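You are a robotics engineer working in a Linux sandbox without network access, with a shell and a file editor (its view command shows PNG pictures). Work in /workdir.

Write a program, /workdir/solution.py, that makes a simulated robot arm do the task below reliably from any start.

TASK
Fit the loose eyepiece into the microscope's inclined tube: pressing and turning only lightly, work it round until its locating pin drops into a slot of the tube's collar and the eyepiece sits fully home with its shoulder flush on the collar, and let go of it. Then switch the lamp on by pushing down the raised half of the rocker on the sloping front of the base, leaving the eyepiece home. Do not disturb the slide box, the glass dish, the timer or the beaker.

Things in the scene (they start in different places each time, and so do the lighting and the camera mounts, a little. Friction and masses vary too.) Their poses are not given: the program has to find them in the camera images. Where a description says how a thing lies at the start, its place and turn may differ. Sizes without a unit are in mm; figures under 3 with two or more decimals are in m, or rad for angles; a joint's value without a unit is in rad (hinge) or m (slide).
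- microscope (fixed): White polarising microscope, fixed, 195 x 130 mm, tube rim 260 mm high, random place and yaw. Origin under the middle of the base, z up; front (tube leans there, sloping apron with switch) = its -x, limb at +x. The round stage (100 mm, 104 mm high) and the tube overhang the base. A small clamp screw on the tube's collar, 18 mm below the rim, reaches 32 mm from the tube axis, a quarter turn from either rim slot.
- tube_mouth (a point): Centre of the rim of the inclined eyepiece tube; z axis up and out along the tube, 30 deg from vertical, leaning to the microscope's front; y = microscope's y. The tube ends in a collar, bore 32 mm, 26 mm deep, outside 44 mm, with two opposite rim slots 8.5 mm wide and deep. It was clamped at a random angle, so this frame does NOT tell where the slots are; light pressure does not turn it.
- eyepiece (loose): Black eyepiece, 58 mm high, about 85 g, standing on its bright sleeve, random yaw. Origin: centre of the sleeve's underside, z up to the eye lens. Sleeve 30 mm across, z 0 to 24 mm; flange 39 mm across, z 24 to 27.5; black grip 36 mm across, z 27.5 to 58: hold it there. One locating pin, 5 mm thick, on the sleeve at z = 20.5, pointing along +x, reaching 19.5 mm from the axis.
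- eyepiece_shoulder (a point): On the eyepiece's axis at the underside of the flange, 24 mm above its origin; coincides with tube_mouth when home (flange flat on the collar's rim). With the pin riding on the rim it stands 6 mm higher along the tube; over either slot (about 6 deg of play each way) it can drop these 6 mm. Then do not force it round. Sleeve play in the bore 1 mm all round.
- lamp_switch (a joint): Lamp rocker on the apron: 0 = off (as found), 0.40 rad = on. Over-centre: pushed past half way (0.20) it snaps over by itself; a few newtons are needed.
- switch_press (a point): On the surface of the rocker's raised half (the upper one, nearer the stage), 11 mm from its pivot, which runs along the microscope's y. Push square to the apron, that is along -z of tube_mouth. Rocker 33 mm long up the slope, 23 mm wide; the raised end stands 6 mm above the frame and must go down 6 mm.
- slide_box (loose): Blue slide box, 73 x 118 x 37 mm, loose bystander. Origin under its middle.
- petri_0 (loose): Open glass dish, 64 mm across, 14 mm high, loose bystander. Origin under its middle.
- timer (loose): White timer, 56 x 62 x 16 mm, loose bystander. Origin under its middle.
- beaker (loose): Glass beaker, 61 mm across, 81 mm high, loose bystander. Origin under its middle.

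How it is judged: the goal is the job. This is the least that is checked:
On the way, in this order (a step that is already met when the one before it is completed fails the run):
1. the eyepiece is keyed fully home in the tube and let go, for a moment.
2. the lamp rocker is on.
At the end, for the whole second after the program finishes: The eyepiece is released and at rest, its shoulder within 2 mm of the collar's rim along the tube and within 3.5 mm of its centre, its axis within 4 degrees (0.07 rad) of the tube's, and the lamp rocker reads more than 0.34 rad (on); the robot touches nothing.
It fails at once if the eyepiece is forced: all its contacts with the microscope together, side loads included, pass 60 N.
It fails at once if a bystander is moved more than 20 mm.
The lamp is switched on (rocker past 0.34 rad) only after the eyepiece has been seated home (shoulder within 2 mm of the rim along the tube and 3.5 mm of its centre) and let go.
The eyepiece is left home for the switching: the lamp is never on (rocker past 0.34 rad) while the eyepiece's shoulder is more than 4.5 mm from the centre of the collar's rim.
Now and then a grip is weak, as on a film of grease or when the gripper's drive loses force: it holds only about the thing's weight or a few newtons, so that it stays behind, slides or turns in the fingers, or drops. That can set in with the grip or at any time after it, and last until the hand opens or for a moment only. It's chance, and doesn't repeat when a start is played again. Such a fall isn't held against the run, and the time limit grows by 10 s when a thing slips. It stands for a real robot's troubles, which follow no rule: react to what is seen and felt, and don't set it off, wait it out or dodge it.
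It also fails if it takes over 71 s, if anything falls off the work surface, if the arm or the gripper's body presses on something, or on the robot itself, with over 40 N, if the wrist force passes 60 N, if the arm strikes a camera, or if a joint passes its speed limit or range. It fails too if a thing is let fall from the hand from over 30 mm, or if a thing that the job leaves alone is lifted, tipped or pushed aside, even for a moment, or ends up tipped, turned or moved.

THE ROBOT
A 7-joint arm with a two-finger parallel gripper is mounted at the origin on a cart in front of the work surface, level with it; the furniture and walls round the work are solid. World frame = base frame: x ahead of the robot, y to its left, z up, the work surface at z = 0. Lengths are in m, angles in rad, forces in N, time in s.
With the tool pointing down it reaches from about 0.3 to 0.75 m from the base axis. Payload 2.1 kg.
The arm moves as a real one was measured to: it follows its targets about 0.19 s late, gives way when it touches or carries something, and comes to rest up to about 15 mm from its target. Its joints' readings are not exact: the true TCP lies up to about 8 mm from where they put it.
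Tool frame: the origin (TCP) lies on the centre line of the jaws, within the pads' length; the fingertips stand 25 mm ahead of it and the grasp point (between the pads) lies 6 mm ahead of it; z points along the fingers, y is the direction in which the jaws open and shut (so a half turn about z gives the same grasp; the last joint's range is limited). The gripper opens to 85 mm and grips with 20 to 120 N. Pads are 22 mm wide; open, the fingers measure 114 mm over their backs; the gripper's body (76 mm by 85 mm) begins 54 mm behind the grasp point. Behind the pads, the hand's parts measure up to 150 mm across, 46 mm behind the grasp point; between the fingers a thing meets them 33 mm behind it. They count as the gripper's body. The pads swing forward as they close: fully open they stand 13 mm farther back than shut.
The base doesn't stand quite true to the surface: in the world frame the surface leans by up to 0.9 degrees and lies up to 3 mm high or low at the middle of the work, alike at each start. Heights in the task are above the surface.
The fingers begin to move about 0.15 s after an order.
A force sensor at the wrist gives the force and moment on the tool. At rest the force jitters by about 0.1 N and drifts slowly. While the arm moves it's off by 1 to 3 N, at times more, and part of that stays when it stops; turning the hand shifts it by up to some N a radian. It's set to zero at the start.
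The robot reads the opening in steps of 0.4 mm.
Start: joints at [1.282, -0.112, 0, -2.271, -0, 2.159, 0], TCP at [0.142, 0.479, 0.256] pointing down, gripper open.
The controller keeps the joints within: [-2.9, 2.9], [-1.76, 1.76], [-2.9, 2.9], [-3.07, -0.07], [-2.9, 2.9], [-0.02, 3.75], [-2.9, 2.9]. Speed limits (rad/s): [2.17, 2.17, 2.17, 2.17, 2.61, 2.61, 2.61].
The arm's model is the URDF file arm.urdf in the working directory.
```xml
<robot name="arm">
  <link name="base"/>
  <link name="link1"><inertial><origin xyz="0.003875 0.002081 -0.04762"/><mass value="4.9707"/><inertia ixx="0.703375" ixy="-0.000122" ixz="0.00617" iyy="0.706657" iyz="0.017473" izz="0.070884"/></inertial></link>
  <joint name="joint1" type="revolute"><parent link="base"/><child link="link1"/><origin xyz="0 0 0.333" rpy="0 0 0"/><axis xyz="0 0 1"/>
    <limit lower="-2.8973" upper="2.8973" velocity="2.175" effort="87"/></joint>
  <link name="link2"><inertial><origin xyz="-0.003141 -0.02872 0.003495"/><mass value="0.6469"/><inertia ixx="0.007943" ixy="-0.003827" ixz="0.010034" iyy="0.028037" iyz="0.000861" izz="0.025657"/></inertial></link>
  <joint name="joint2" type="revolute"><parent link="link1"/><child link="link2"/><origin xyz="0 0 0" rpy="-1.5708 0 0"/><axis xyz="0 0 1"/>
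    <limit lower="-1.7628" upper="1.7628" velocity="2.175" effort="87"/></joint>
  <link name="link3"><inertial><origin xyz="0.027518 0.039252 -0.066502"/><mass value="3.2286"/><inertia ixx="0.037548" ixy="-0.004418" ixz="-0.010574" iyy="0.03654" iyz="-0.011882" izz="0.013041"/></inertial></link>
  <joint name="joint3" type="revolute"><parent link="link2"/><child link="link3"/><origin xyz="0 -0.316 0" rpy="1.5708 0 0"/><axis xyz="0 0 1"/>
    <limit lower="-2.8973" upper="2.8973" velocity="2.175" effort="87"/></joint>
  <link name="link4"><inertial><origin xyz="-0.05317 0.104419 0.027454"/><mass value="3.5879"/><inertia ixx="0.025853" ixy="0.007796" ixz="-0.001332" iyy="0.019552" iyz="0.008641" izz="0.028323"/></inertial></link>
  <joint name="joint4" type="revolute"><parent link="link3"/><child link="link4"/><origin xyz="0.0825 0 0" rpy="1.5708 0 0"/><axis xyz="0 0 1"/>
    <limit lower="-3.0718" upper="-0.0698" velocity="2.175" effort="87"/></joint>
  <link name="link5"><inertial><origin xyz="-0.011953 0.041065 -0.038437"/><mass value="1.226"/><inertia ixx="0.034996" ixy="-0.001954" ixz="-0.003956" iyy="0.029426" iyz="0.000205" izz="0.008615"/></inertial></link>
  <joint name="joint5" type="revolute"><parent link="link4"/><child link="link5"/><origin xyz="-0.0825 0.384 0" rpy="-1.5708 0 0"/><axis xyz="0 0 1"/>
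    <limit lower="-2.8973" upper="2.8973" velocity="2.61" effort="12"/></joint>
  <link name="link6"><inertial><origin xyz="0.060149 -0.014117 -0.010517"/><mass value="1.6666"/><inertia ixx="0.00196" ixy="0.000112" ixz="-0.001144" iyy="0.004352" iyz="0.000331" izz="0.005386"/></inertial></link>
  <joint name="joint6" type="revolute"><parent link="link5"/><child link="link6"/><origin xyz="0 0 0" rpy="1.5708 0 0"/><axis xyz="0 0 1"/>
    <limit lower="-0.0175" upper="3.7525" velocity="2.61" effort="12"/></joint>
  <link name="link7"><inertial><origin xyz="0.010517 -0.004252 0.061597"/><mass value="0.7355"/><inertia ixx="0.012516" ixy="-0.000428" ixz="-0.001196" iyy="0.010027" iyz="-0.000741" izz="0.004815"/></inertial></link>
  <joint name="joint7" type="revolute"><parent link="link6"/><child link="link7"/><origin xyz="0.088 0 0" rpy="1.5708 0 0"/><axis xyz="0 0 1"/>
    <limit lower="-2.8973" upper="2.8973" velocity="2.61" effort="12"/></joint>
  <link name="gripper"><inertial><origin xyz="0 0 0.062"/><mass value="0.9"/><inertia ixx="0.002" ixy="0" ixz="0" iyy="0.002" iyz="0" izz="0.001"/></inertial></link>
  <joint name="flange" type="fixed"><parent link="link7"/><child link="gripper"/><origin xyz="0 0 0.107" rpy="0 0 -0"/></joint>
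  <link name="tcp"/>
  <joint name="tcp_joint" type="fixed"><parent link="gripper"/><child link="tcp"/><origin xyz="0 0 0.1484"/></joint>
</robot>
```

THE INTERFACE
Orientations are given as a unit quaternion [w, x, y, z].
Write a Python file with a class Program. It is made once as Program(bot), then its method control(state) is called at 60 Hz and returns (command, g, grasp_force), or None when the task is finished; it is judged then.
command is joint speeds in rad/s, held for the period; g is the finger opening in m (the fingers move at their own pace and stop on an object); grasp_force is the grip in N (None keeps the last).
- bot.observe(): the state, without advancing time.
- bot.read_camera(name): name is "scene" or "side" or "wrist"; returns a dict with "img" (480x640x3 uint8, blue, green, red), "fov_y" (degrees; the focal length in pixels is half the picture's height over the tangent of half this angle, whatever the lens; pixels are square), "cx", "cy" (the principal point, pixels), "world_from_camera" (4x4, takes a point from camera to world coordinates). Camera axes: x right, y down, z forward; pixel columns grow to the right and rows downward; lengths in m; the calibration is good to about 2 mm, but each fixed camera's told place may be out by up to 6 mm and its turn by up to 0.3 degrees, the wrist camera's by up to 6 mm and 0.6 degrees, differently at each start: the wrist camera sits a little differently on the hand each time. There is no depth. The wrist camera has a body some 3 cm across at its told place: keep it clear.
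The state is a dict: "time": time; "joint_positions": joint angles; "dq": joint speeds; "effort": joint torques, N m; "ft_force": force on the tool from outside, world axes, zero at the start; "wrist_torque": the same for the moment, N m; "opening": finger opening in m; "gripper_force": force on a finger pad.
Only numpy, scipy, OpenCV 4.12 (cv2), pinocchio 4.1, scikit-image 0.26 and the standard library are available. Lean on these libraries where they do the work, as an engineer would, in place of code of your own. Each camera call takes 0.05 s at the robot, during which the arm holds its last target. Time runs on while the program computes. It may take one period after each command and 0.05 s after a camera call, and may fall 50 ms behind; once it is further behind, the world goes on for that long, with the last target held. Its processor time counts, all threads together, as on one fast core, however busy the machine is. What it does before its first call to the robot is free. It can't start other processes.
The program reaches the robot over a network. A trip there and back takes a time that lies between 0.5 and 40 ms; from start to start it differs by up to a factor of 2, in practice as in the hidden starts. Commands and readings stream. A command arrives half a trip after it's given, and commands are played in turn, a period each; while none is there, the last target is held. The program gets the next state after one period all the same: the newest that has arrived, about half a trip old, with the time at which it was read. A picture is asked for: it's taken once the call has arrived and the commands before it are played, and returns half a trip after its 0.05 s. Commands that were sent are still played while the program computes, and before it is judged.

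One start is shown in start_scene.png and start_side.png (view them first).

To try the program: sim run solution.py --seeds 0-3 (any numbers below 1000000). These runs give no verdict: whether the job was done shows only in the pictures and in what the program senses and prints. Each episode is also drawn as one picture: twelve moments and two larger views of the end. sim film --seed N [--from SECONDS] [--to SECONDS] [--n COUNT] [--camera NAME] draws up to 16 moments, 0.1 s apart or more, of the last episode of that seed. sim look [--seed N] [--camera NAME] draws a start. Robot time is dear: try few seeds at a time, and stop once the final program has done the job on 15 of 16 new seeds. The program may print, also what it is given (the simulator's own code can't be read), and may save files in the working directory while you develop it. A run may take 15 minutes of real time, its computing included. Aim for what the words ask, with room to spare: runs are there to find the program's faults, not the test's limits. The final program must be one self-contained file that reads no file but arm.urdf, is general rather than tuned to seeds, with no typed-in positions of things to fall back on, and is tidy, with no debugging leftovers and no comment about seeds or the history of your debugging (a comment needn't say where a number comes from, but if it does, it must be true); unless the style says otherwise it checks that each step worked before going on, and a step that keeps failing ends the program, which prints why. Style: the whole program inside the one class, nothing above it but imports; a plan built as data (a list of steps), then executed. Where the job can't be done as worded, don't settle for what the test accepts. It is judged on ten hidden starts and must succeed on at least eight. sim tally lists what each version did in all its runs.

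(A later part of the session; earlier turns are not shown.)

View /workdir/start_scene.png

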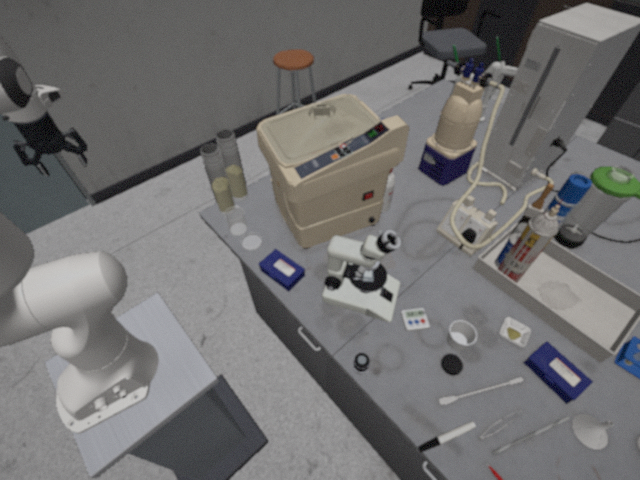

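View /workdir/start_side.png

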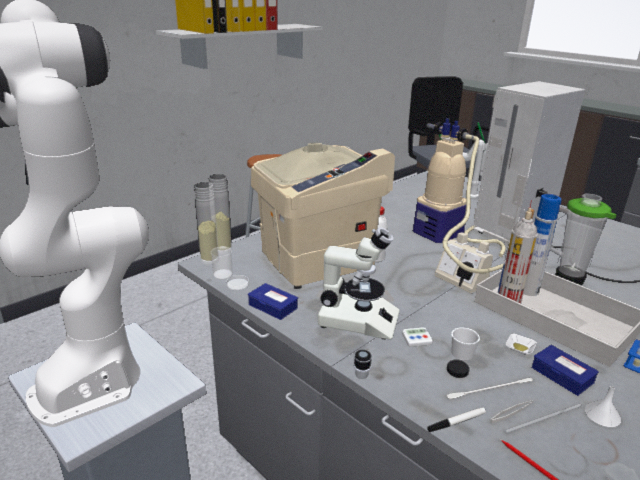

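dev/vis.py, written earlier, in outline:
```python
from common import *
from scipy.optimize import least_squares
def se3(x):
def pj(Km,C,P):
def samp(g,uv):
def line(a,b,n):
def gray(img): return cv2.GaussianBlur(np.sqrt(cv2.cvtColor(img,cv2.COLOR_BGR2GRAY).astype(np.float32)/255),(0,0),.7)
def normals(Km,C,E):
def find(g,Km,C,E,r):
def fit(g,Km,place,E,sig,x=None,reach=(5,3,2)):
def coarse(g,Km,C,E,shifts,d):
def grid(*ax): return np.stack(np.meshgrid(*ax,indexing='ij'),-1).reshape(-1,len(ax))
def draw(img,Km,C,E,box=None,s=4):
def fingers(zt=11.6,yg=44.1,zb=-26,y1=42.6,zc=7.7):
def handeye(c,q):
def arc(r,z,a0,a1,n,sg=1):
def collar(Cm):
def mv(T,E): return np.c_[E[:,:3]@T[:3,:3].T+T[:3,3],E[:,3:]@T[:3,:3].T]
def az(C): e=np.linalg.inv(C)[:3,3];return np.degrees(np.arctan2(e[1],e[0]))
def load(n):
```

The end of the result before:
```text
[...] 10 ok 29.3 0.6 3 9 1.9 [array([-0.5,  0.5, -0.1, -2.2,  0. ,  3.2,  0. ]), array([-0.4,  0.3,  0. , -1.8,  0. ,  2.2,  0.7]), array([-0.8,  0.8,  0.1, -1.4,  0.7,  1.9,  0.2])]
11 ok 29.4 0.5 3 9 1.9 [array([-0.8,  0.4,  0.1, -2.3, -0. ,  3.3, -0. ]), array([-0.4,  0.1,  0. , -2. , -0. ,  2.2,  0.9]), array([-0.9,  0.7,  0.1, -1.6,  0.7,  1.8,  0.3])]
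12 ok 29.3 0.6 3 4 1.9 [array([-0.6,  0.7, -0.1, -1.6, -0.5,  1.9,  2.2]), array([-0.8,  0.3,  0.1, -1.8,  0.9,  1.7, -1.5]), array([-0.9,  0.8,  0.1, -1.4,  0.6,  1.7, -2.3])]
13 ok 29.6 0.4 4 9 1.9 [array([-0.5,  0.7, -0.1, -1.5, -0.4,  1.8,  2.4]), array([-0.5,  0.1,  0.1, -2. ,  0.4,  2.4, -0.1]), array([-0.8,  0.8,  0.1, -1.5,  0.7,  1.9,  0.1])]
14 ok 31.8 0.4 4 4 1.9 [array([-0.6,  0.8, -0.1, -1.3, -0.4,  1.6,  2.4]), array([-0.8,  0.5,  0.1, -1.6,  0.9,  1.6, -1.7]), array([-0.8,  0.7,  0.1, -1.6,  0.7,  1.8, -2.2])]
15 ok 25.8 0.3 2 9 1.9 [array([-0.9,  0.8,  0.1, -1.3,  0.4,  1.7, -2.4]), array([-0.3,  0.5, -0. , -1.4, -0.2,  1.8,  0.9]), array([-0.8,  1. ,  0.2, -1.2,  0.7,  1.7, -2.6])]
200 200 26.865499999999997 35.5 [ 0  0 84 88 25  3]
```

```bash
cd /workdir; cat > dev/hooks.txt <<'E'

import pickle, time, os, sys
np.set_printoptions(precision=2, suppress=True, linewidth=200)
_P = Program
class Program(_P):
    def __init__(s, bot):
        s.log=[]; s.fits=[]; s.views=[]; s.id=str(time.time_ns())[-9:]
        super().__init__(bot)
    def control(s, st):
        r=super().control(st)
        if r is None:
            pickle.dump(dict(log=s.log,fits=s.fits,views=s.views,mount=s.mount,told=s.told_mount),open(f'/workdir/data/run_{s.id}.pkl','wb'));print('log',s.id);return None
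        s.log.append(dict(st,ref=s.ref.copy(),target=s.target.copy(),F=s.force(),touch=s.touching,mouth=s.mouth,held=s.held,pre=s.preload,I=s.integral.copy(),cmd=r[0]))
        return r
    def make_view(s,picture,pose):
        v=_P.make_view(picture,pose);v.n=len(s.views);s.views.append(dict(picture,pose=pose,t=s.state['time']));return v
    def fit(s,view,edges,guess,*a):
        r=super().fit(view,edges,guess,*a);s.fits.append((view.n,edges,r[0],r[1],sys._getframe(1).f_code.co_name));return r
    def say(s,*a): print('      %.1f'%s.state['time'],*a)
    def track_held(s,view):
        r=super().track_held(view)
        if r:
            E=np.linalg.inv(s.mouth)@view.tool@s.held;g=s.held@s.turn('z',np.radians(s.bearing(view,view.tool@s.held)))@s.grip_pose
            s.say('held',g[:3,3]*1e3,'pitch %.1f'%np.degrees(pin.log3(g[:3,:3])[1]),'pinbear %.1f'%s.bearing(view,view.tool@s.held),'m %.2f'%s.fits[-1][3])
        return r
    def track_tube(s,view,g,*a):
        old=s.mouth;r=super().track_tube(view,g,*a);d=np.linalg.inv(old)@s.mouth
        s.say('tube',r,d[:3,3]*1e3,np.degrees(pin.log3(d[:3,:3])),'m %.2f'%s.match(view,s.collar_edges(view,s.mouth),s.mouth),*(('rel',s.in_tube(view.tool@s.held)*1e3) if s.held is not None else ()));return r
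    def press(s,frame,tip,*a,**k):
        n=len(s.log);r=yield from super().press(frame,tip,*a,**k)
        F=np.array([l['F'] for l in s.log[n:]])@frame[:3,:3]
        s.say('press end',(np.linalg.inv(frame)@s.tool()@tip)[:3,3]*1e3,'Fmax',abs(F).max(0),'F',F[-1],r);return r
    def locate_eyepiece(s,view,*a):
        r=super().locate_eyepiece(view,*a)
        if s.held is None and s.slot is not None and abs(s.in_tube(r[0])).max()<.06: s.say('in tube',s.in_tube(r[0])*1e3,'tilt %.1f'%np.degrees(np.arccos(r[0][:3,2]@s.mouth[:3,2])),'m %.2f'%r[1])
        return r
E
cat > dev/go.sh <<'E'
#!/bin/bash
# usage: go.sh seeds [extra hook file]
cd /workdir; cat solution.py dev/hooks.txt $2 > dev/run.py; sim run dev/run.py --seeds $1
E
chmod +x dev/go.sh; cat > dev/show.py <<'E'
import sys
from vis import *
D=pickle.load(open(glob.glob(f'/workdir/data/run_{sys.argv[1]}*')[0],'rb'));L=D['log'];out=[]
for i,v in enumerate(D['views']):
    if i<3: continue
    im=v['img'].copy()
    for n,E,T,m,who in D['fits']:
        if n==i:
            for u in pj(K(v),np.linalg.inv(v['pose'])@T,E[:,:3]):
                if abs(u).max()<2000: cv2.circle(im,tuple(np.round(u).astype(int)),0,(0,0,255),-1)
    cv2.putText(im,'%d t=%.1f'%(i,v['t']),(5,20),0,.7,(0,0,255),2);out.append(im[:,60:580])
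montage(out,4)
t0,t1=(float(sys.argv[2]),float(sys.argv[3])) if len(sys.argv)>2 else (0,99)
L=[l for l in L if t0<=l['time']<=t1 and l['mouth'] is not None]
g=lambda k:np.array([l[k] for l in L]);t=g('time');q=g('joint_positions');r=g('ref')
E=np.array([l['mouth'][:3,:3].T@(fk(a)-fk(b))[:3]@[0,0,.04,1] for l,a,b in zip(L[6:],q[6:],r[:-6])])*1e3
P=np.array([(np.linalg.inv(l['mouth'])@fk(l['joint_positions'])@l['held'])[:3,3]*1e3 if l['held'] is not None else [0,0,0] for l in L])
plot(t[6:],{'err':np.clip(E,-6,6),'pos':np.clip(P[6:],-30,10),'F':np.array([l['F']@l['mouth'][:3,:3] for l in L])[6:],'M':g('wrist_torque')[6:],'cmd':g('cmd')[6:],'open':np.c_[g('opening')*1e3,g('gripper_force')][6:]},H=200)
E
dev/go.sh 0-1
```

```text
seed 0: ran (27.82 s, 0.67 s of it while the program computed)
  peaks (forces smoothed over 0.04 s; joint_speed as a share of its limit): {'wrist_N': 8.38, 'joint_speed': 0.72}
  printed:
      0.0 s  calibrate the wrist camera: done
      0.1 s  find the microscope: done
      0.3 s  find the eyepiece: done
          3.0 tube True [-9.61 -3.44  4.05] [ 0.29  0.49 -1.36] m 0.79
      3.0 s  inspect the tube: done
      8.4 s  find the pin: done
          12.4 held [-1.45  0.74  0.25] pitch -0.1 pinbear 25.1 m 0.99
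     12.4 s  pick the eyepiece up: done
          14.5 held [-1.48  0.79  0.06] pitch -0.1 pinbear 25.1 m 0.99
          14.5 tube True [ 2.54 -0.1  -2.3 ] [ 0.48 -0.73  0.07] m 0.73 rel [-2.78  1.35 30.47]
     14.5 s  carry it to the tube: done
          15.4 held [-1.48  0.79  0.07] pitch -0.1 pinbear 25.1 m 0.99
          15.4 tube True [ 0.16 -0.17  0.11] [-0.01  0.    0.07] m 0.49 rel [-0.23  0.2   5.  ]
          18.0 press end [ -0.08   0.34 -26.24] Fmax [1.72 0.61 3.73] F [ 0.86 -0.23  3.72] None
     18.0 s  slide it in: done
     18.0 s  work it home: done
          19.4 tube True [-0.28  0.41 -0.1 ] [ 0.02 -0.    0.05] m 0.31
          19.4 in tube [ -1.12  -0.46 -22.8 ] tilt 0.7 m 1.00
     19.4 s  let go: done
          25.0 press end [0.77 0.36 6.47] Fmax [2.47 2.99 9.61] F [1.2  1.22 7.54] None
     26.5 s  switch the lamp on: done
    log 768380509
seed 1: stopped at 27.53 s: the program stopped with an error, or used up its computing time (27.53 s, 0.28 s of it while the program computed)
  peaks (forces smoothed over 0.04 s; joint_speed as a share of its limit): {'wrist_N': 5.29, 'joint_speed': 0.72}
  printed:
    Traceback (most recent call last):
      File "/workdir/dev/run.py", line 947, in control
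        r=super().control(st)
      File "/workdir/dev/run.py", line 122, in control
        if next(self.task, "finished") == "finished":
           ~~~~^^^^^^^^^^^^^^^^^^^^^^^
      File "/workdir/dev/run.py", line 105, in execute
        trouble = yield from step.run()
                  ^^^^^^^^^^^^^^^^^^^^^
      File "/workdir/dev/run.py", line 317, in let_go
        self.eyepiece = self.tool() @ self.held
                        ~~~~~~~~~~~~^~~~~~~~~~~
    ValueError: matmul: Input operand 1 does not have enough dimensions (has 0, gufunc core with signature (n?,k),(k,m?)->(n?,m?) requires 1)
      0.0 s  calibrate the wrist camera: done
      0.1 s  find the microscope: done
      0.2 s  find the eyepiece: done
          2.7 tube True [-6.53  4.7   1.67] [-0.33 -0.4  -2.86] m 0.92
      2.7 s  inspect the tube: done
     11.9 s  find the pin: done
          19.7 held [0.17 0.28 1.17] pitch 0.2 pinbear -107.0 m 1.00
     19.7 s  pick the eyepiece up: done
          21.8 held [0.13 0.42 1.16] pitch 0.2 pinbear -107.0 m 0.98
          21.8 tube True [ 0.98 -1.09 -0.64] [-0.13 -0.21 -0.13] m 0.90 rel [-0.62  2.16 28.17]
     21.8 s  carry it to the tube: done
          22.9 held [0.15 0.42 1.21] pitch 0.2 pinbear -107.0 m 0.98
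          22.9 tube True [-0.06 -0.3  -0.03] [-0.06  0.03 -0.05] m 0.58 rel [-0.12  0.46  5.16]
          23.6 held [0.17 0.42 1.23] pitch 0.2 pinbear -107.0 m 0.98
          23.6 tube True [-0.04 -0.06 -0.07] [-0.02 -0.01 -0.05] m 0.55 rel [-0.23  0.18  4.98]
          26.1 press end [  0.22   0.26 -22.86] Fmax [0.72 0.62 4.01] F [-0.25 -0.35  3.94] None
     26.1 s  slide it in: done
     26.1 s  work it home: done
          27.5 tube True [-0.23  0.44 -0.18] [-0.02 -0.01 -0.03] m 0.33
          27.5 in tube [ -0.85   0.73 -22.39] tilt 0.6 m 1.00
     27.5 s  let go: the eyepiece is not home
seed 0 drawn, picture: /workdir/pics/film_20_0.png
seed 1 drawn, picture: /workdir/pics/film_20_1.png
2 run
```

```bash
cd /workdir/dev; wc -l ../solution.py; python3 show.py 768380509 15 27
```

View /tmp/m.png

View /tmp/p.png

View /workdir/pics/film_20_0.png

```text
937 ../solution.py
```

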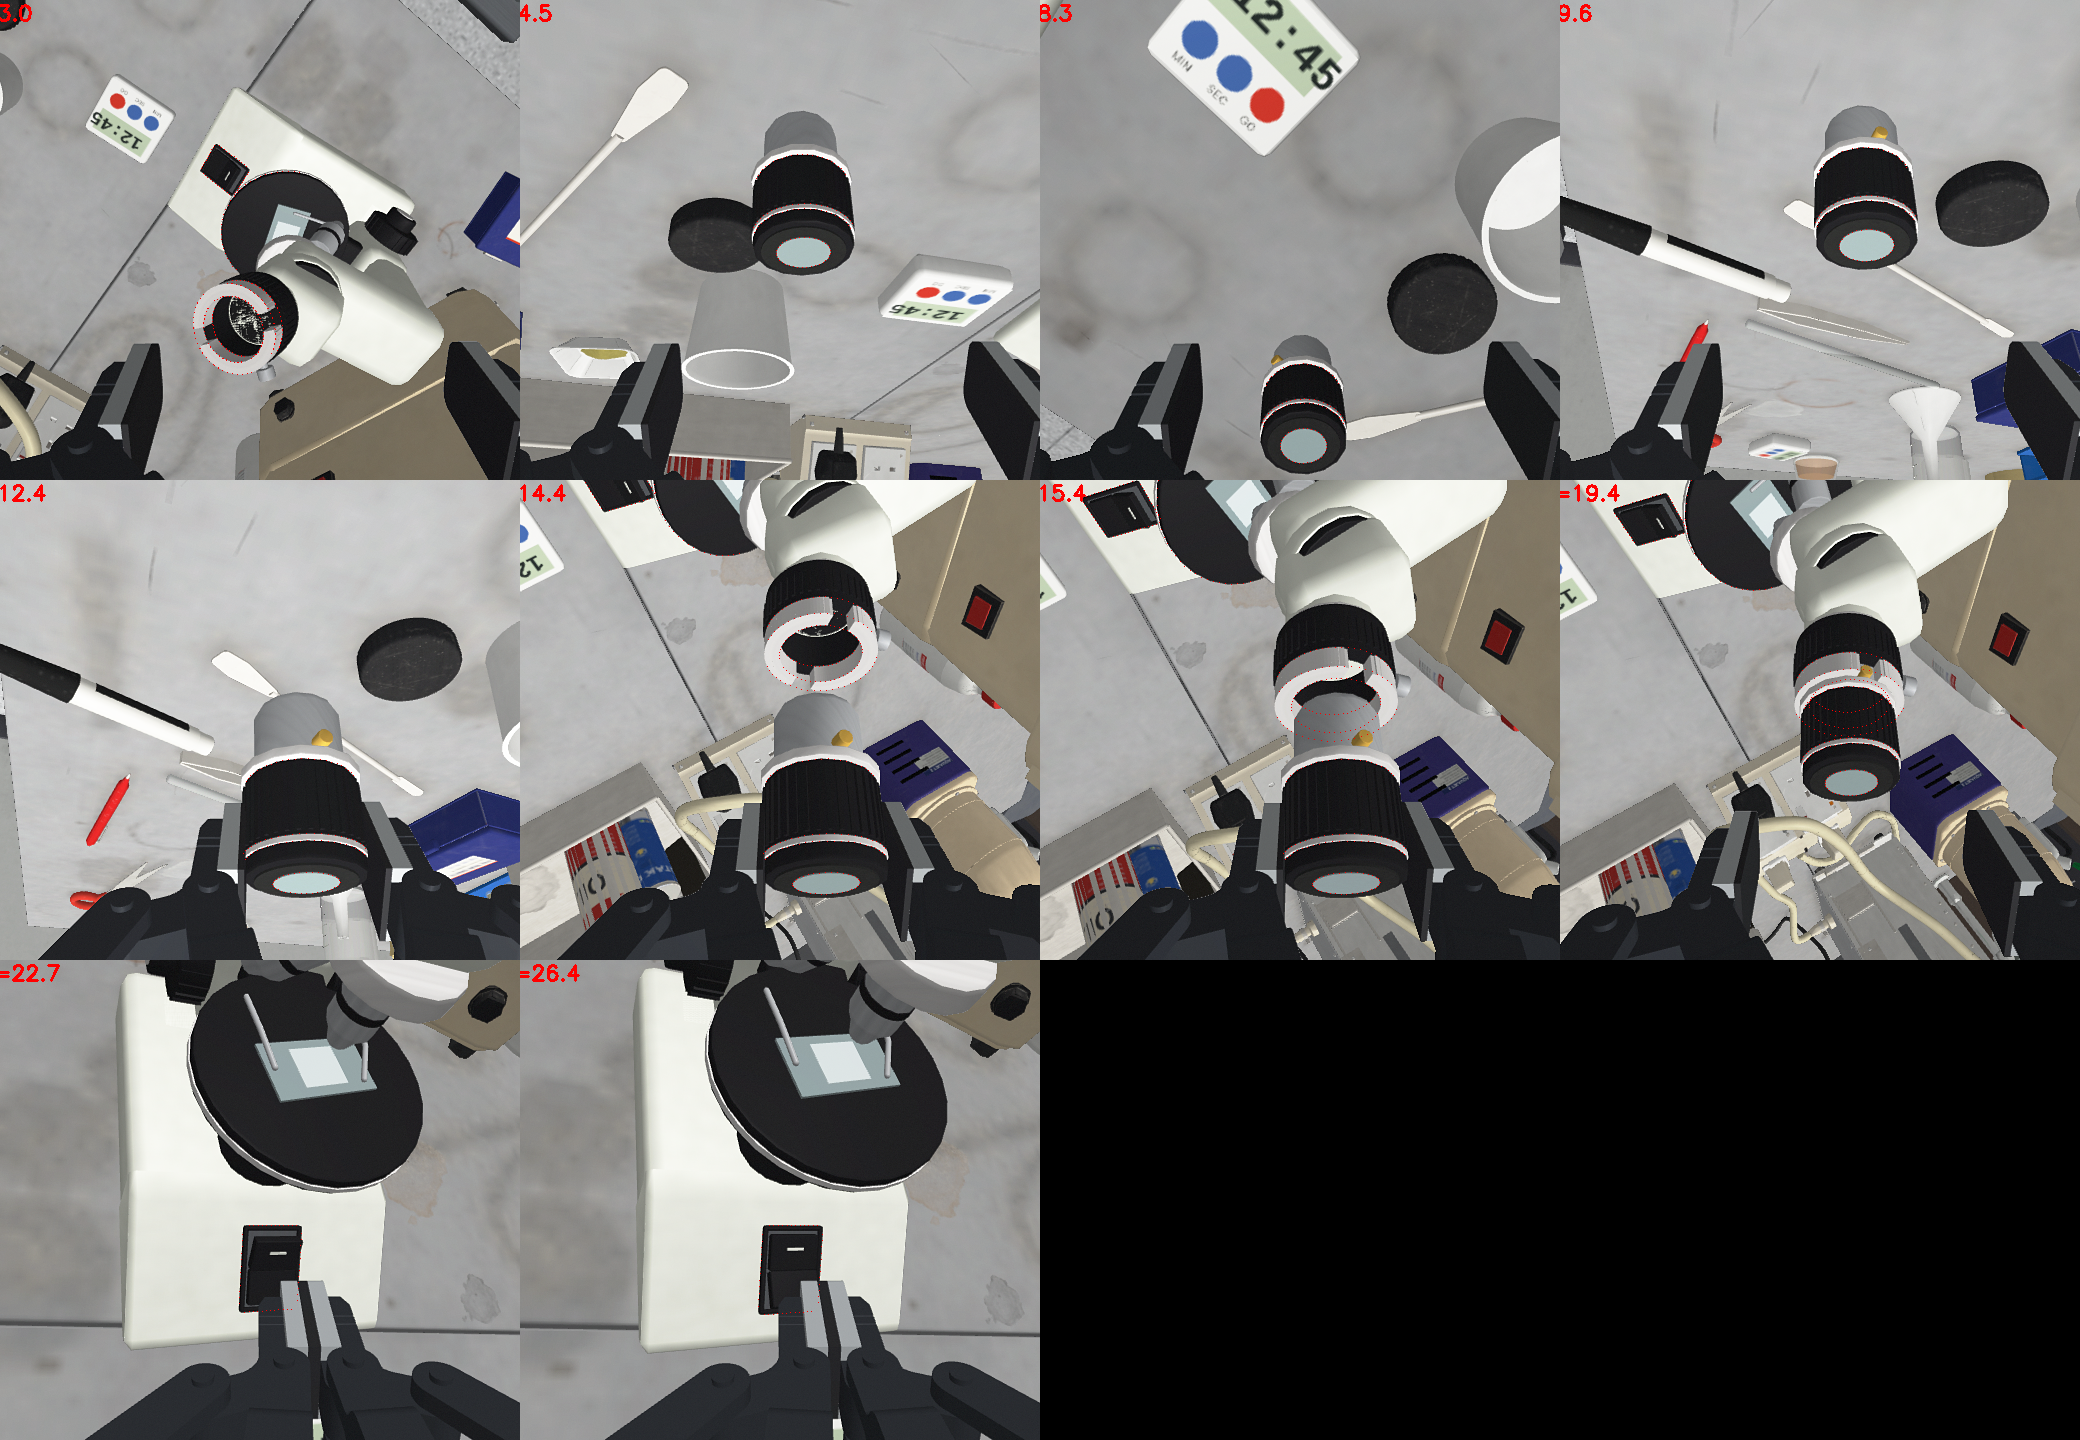

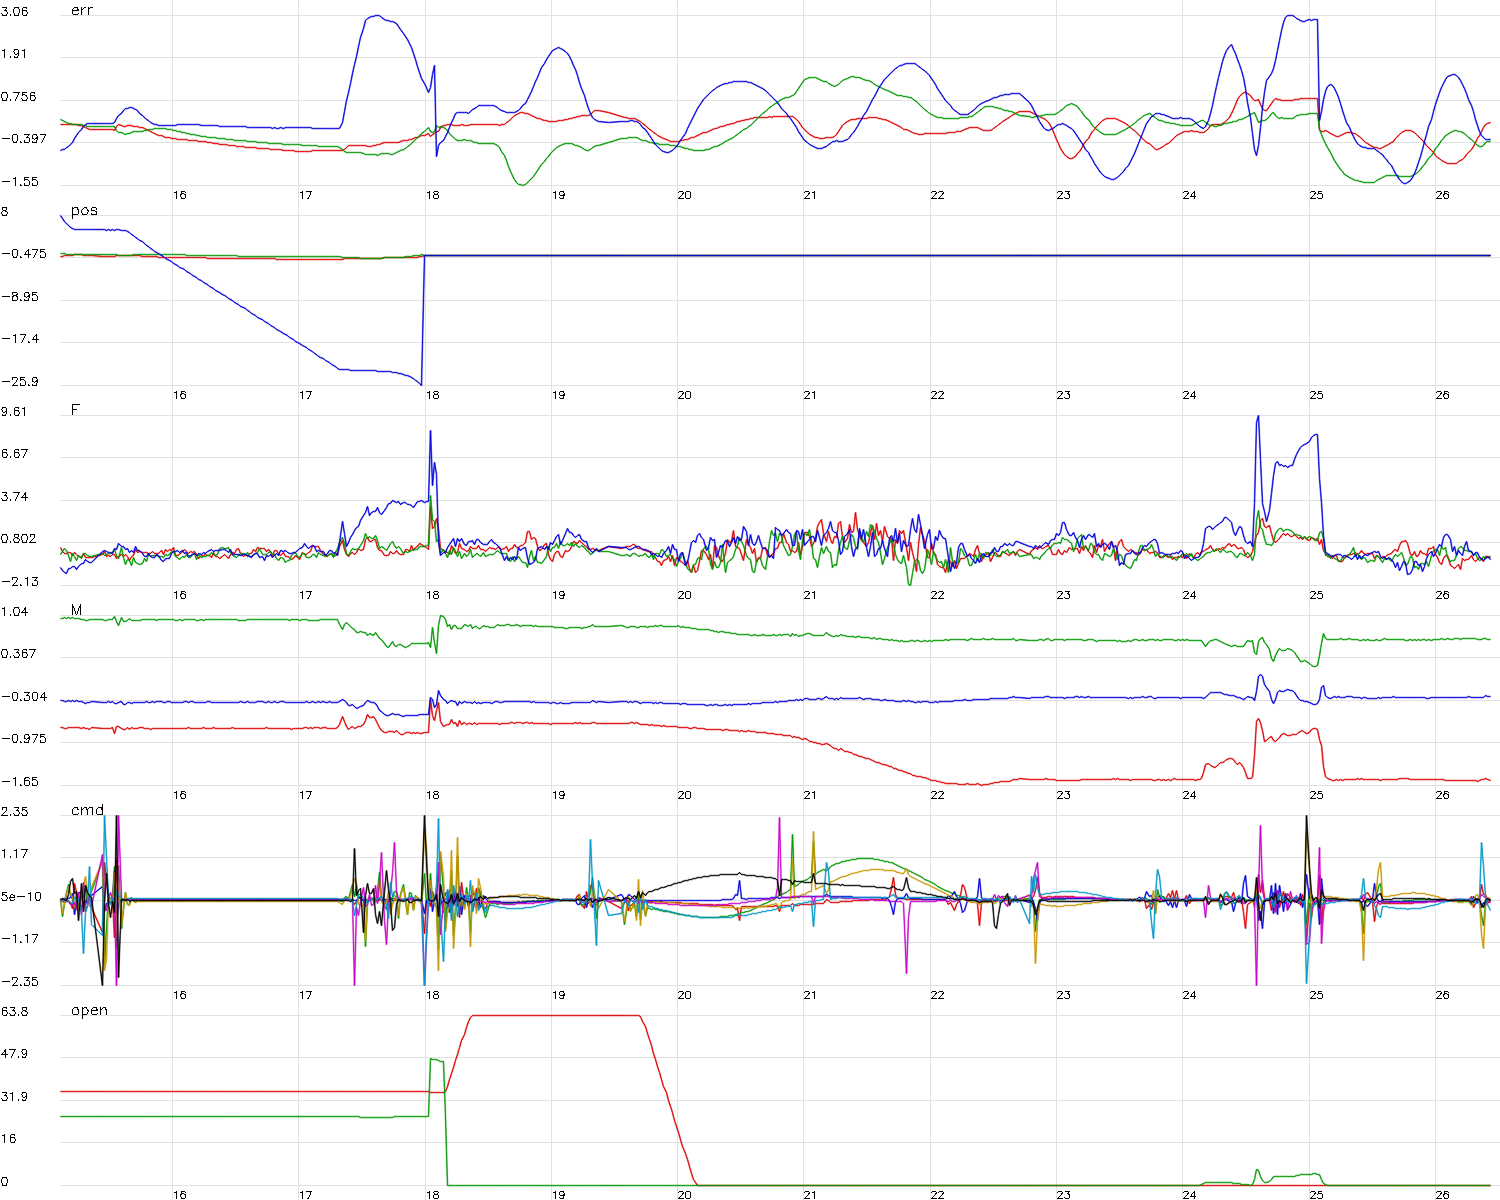

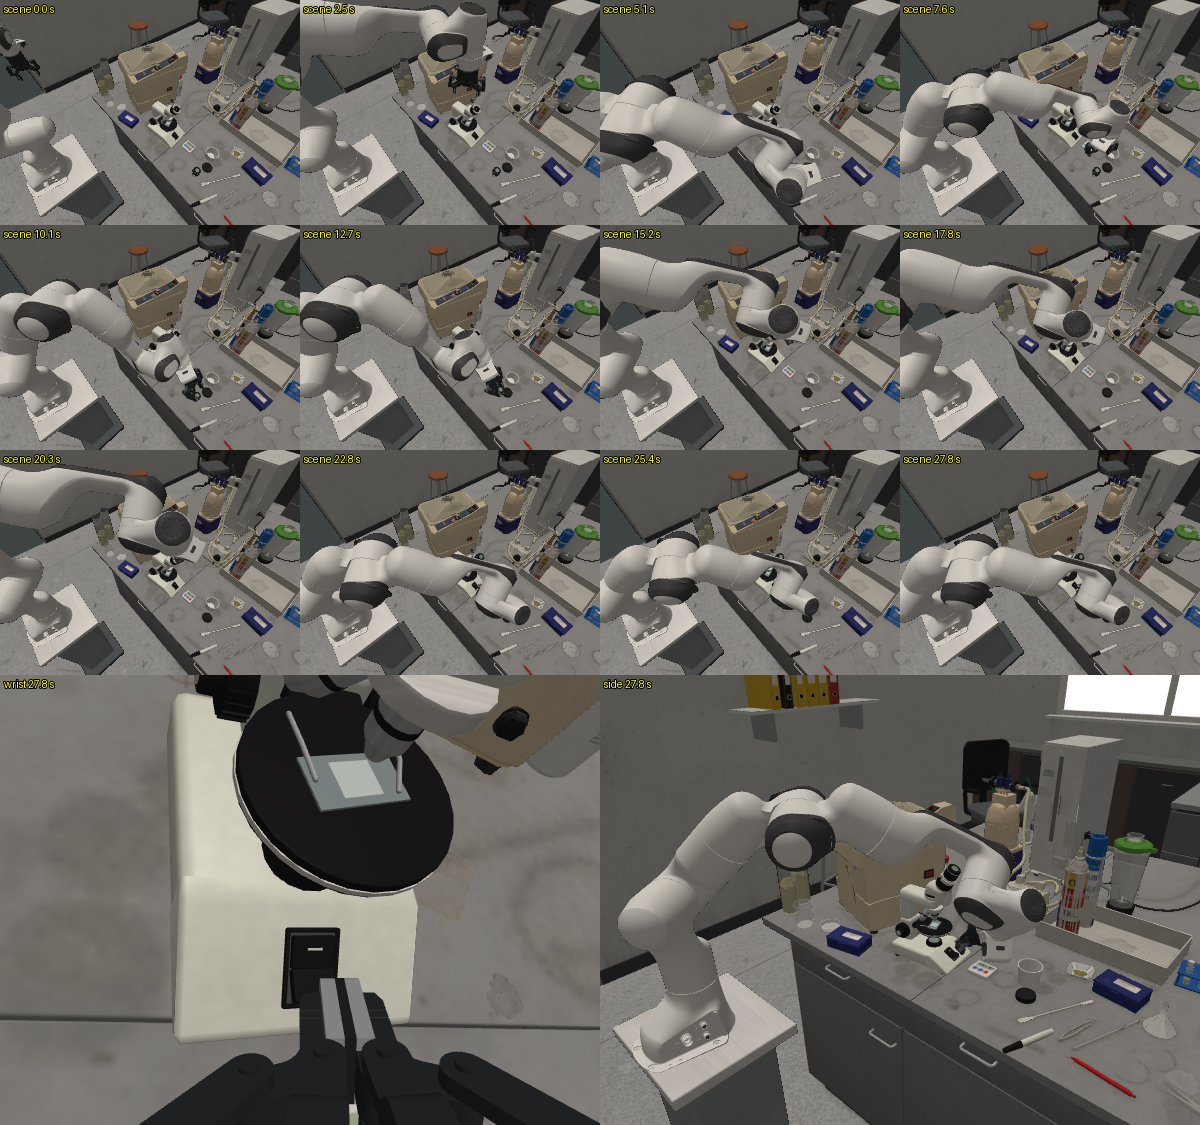

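```bash
cd /workdir/dev; cat > t12.py <<'E'
from vis import *
D=pickle.load(open(glob.glob('/workdir/data/run_768380509*')[0],'rb'))
for n,E,T,m,w in D['fits']: print(n,w,round(m,2))
def get(n,w): return [f[2] for f in D['fits'] if f[0]==n and f[4]==w][-1]
def ov(n,items,box,s=9):
    v=D['views'][n];im=crop((255*(v['img']/255.)**.8).astype(np.uint8),*box,s);Ci=np.linalg.inv(v['pose'])
    for T,r,z,col in items:
        a=az(Ci@T)
        for u in pj(K(v),Ci@T,arc(r,z,a-85,a+85,18)[:,:3]): cv2.circle(im,tuple(np.round((u-box[:2]+.5)*s-.5).astype(int)),2,col,-1)
    return im
R,B=(0,0,255),(255,0,0)
e9,e10,m10,m9=get(9,'locate_eyepiece'),get(10,'locate_eyepiece'),get(10,'track_tube'),get(9,'track_tube')
it=lambda e:[(e,15,0,R),(e,19.5,24,R),(e,19.5,27.5,R)]
mt=lambda m:[(m,22,0,B),(m,22,-8.5,B),(m,16,0,B)]
montage([ov(9,it(e9)+mt(m9),(290,160,140,150),7),ov(10,it(e10)[1:]+mt(m10)[:2],(280,150,140,150),7)],2)
montage([crop((255*(D['views'][n]['img']/255.)**.6).astype(np.uint8),280,250,110,120,8) for n in(11,12)],2,'/tmp/m2.png')
for n in (11,12):
    v=D['views'][n];T=get(n,'track_rocker');C=np.linalg.inv(T)@v['pose'];g=cv2.cvtColor(v['img'],6)[284:298,322:352];y,x=np.nonzero(g>100);u=(x.mean()+322,y.mean()+284)
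    d=C[:3,:3]@np.linalg.inv(K(v))@[*u,1];o=C[:3,3];print(u,o*1e3,(o-d*o[1]/d[1])*1e3)
E
python3 t12.py
```

View /tmp/m.png

View /tmp/m2.png

```text
0 calibrate 1.0
3 inspect_tube 0.8
3 track_tube 0.85
4 locate_eyepiece 1.0
5 locate_eyepiece 1.0
6 locate_eyepiece 0.98
7 locate_eyepiece 0.99
8 locate_eyepiece 0.99
8 track_tube 0.69
9 locate_eyepiece 0.99
9 track_tube 0.62
10 track_tube 0.52
10 locate_eyepiece 1.0
11 track_rocker 0.73
12 track_rocker 0.75
(np.float64(337.84), np.float64(292.98)) [ 52.8093  90.6497 212.7926] [8.6679 0.     7.7099]
(np.float64(335.0), np.float64(289.0)) [ 51.5772  89.0869 207.4971] [10.1179  0.      3.6067]
```

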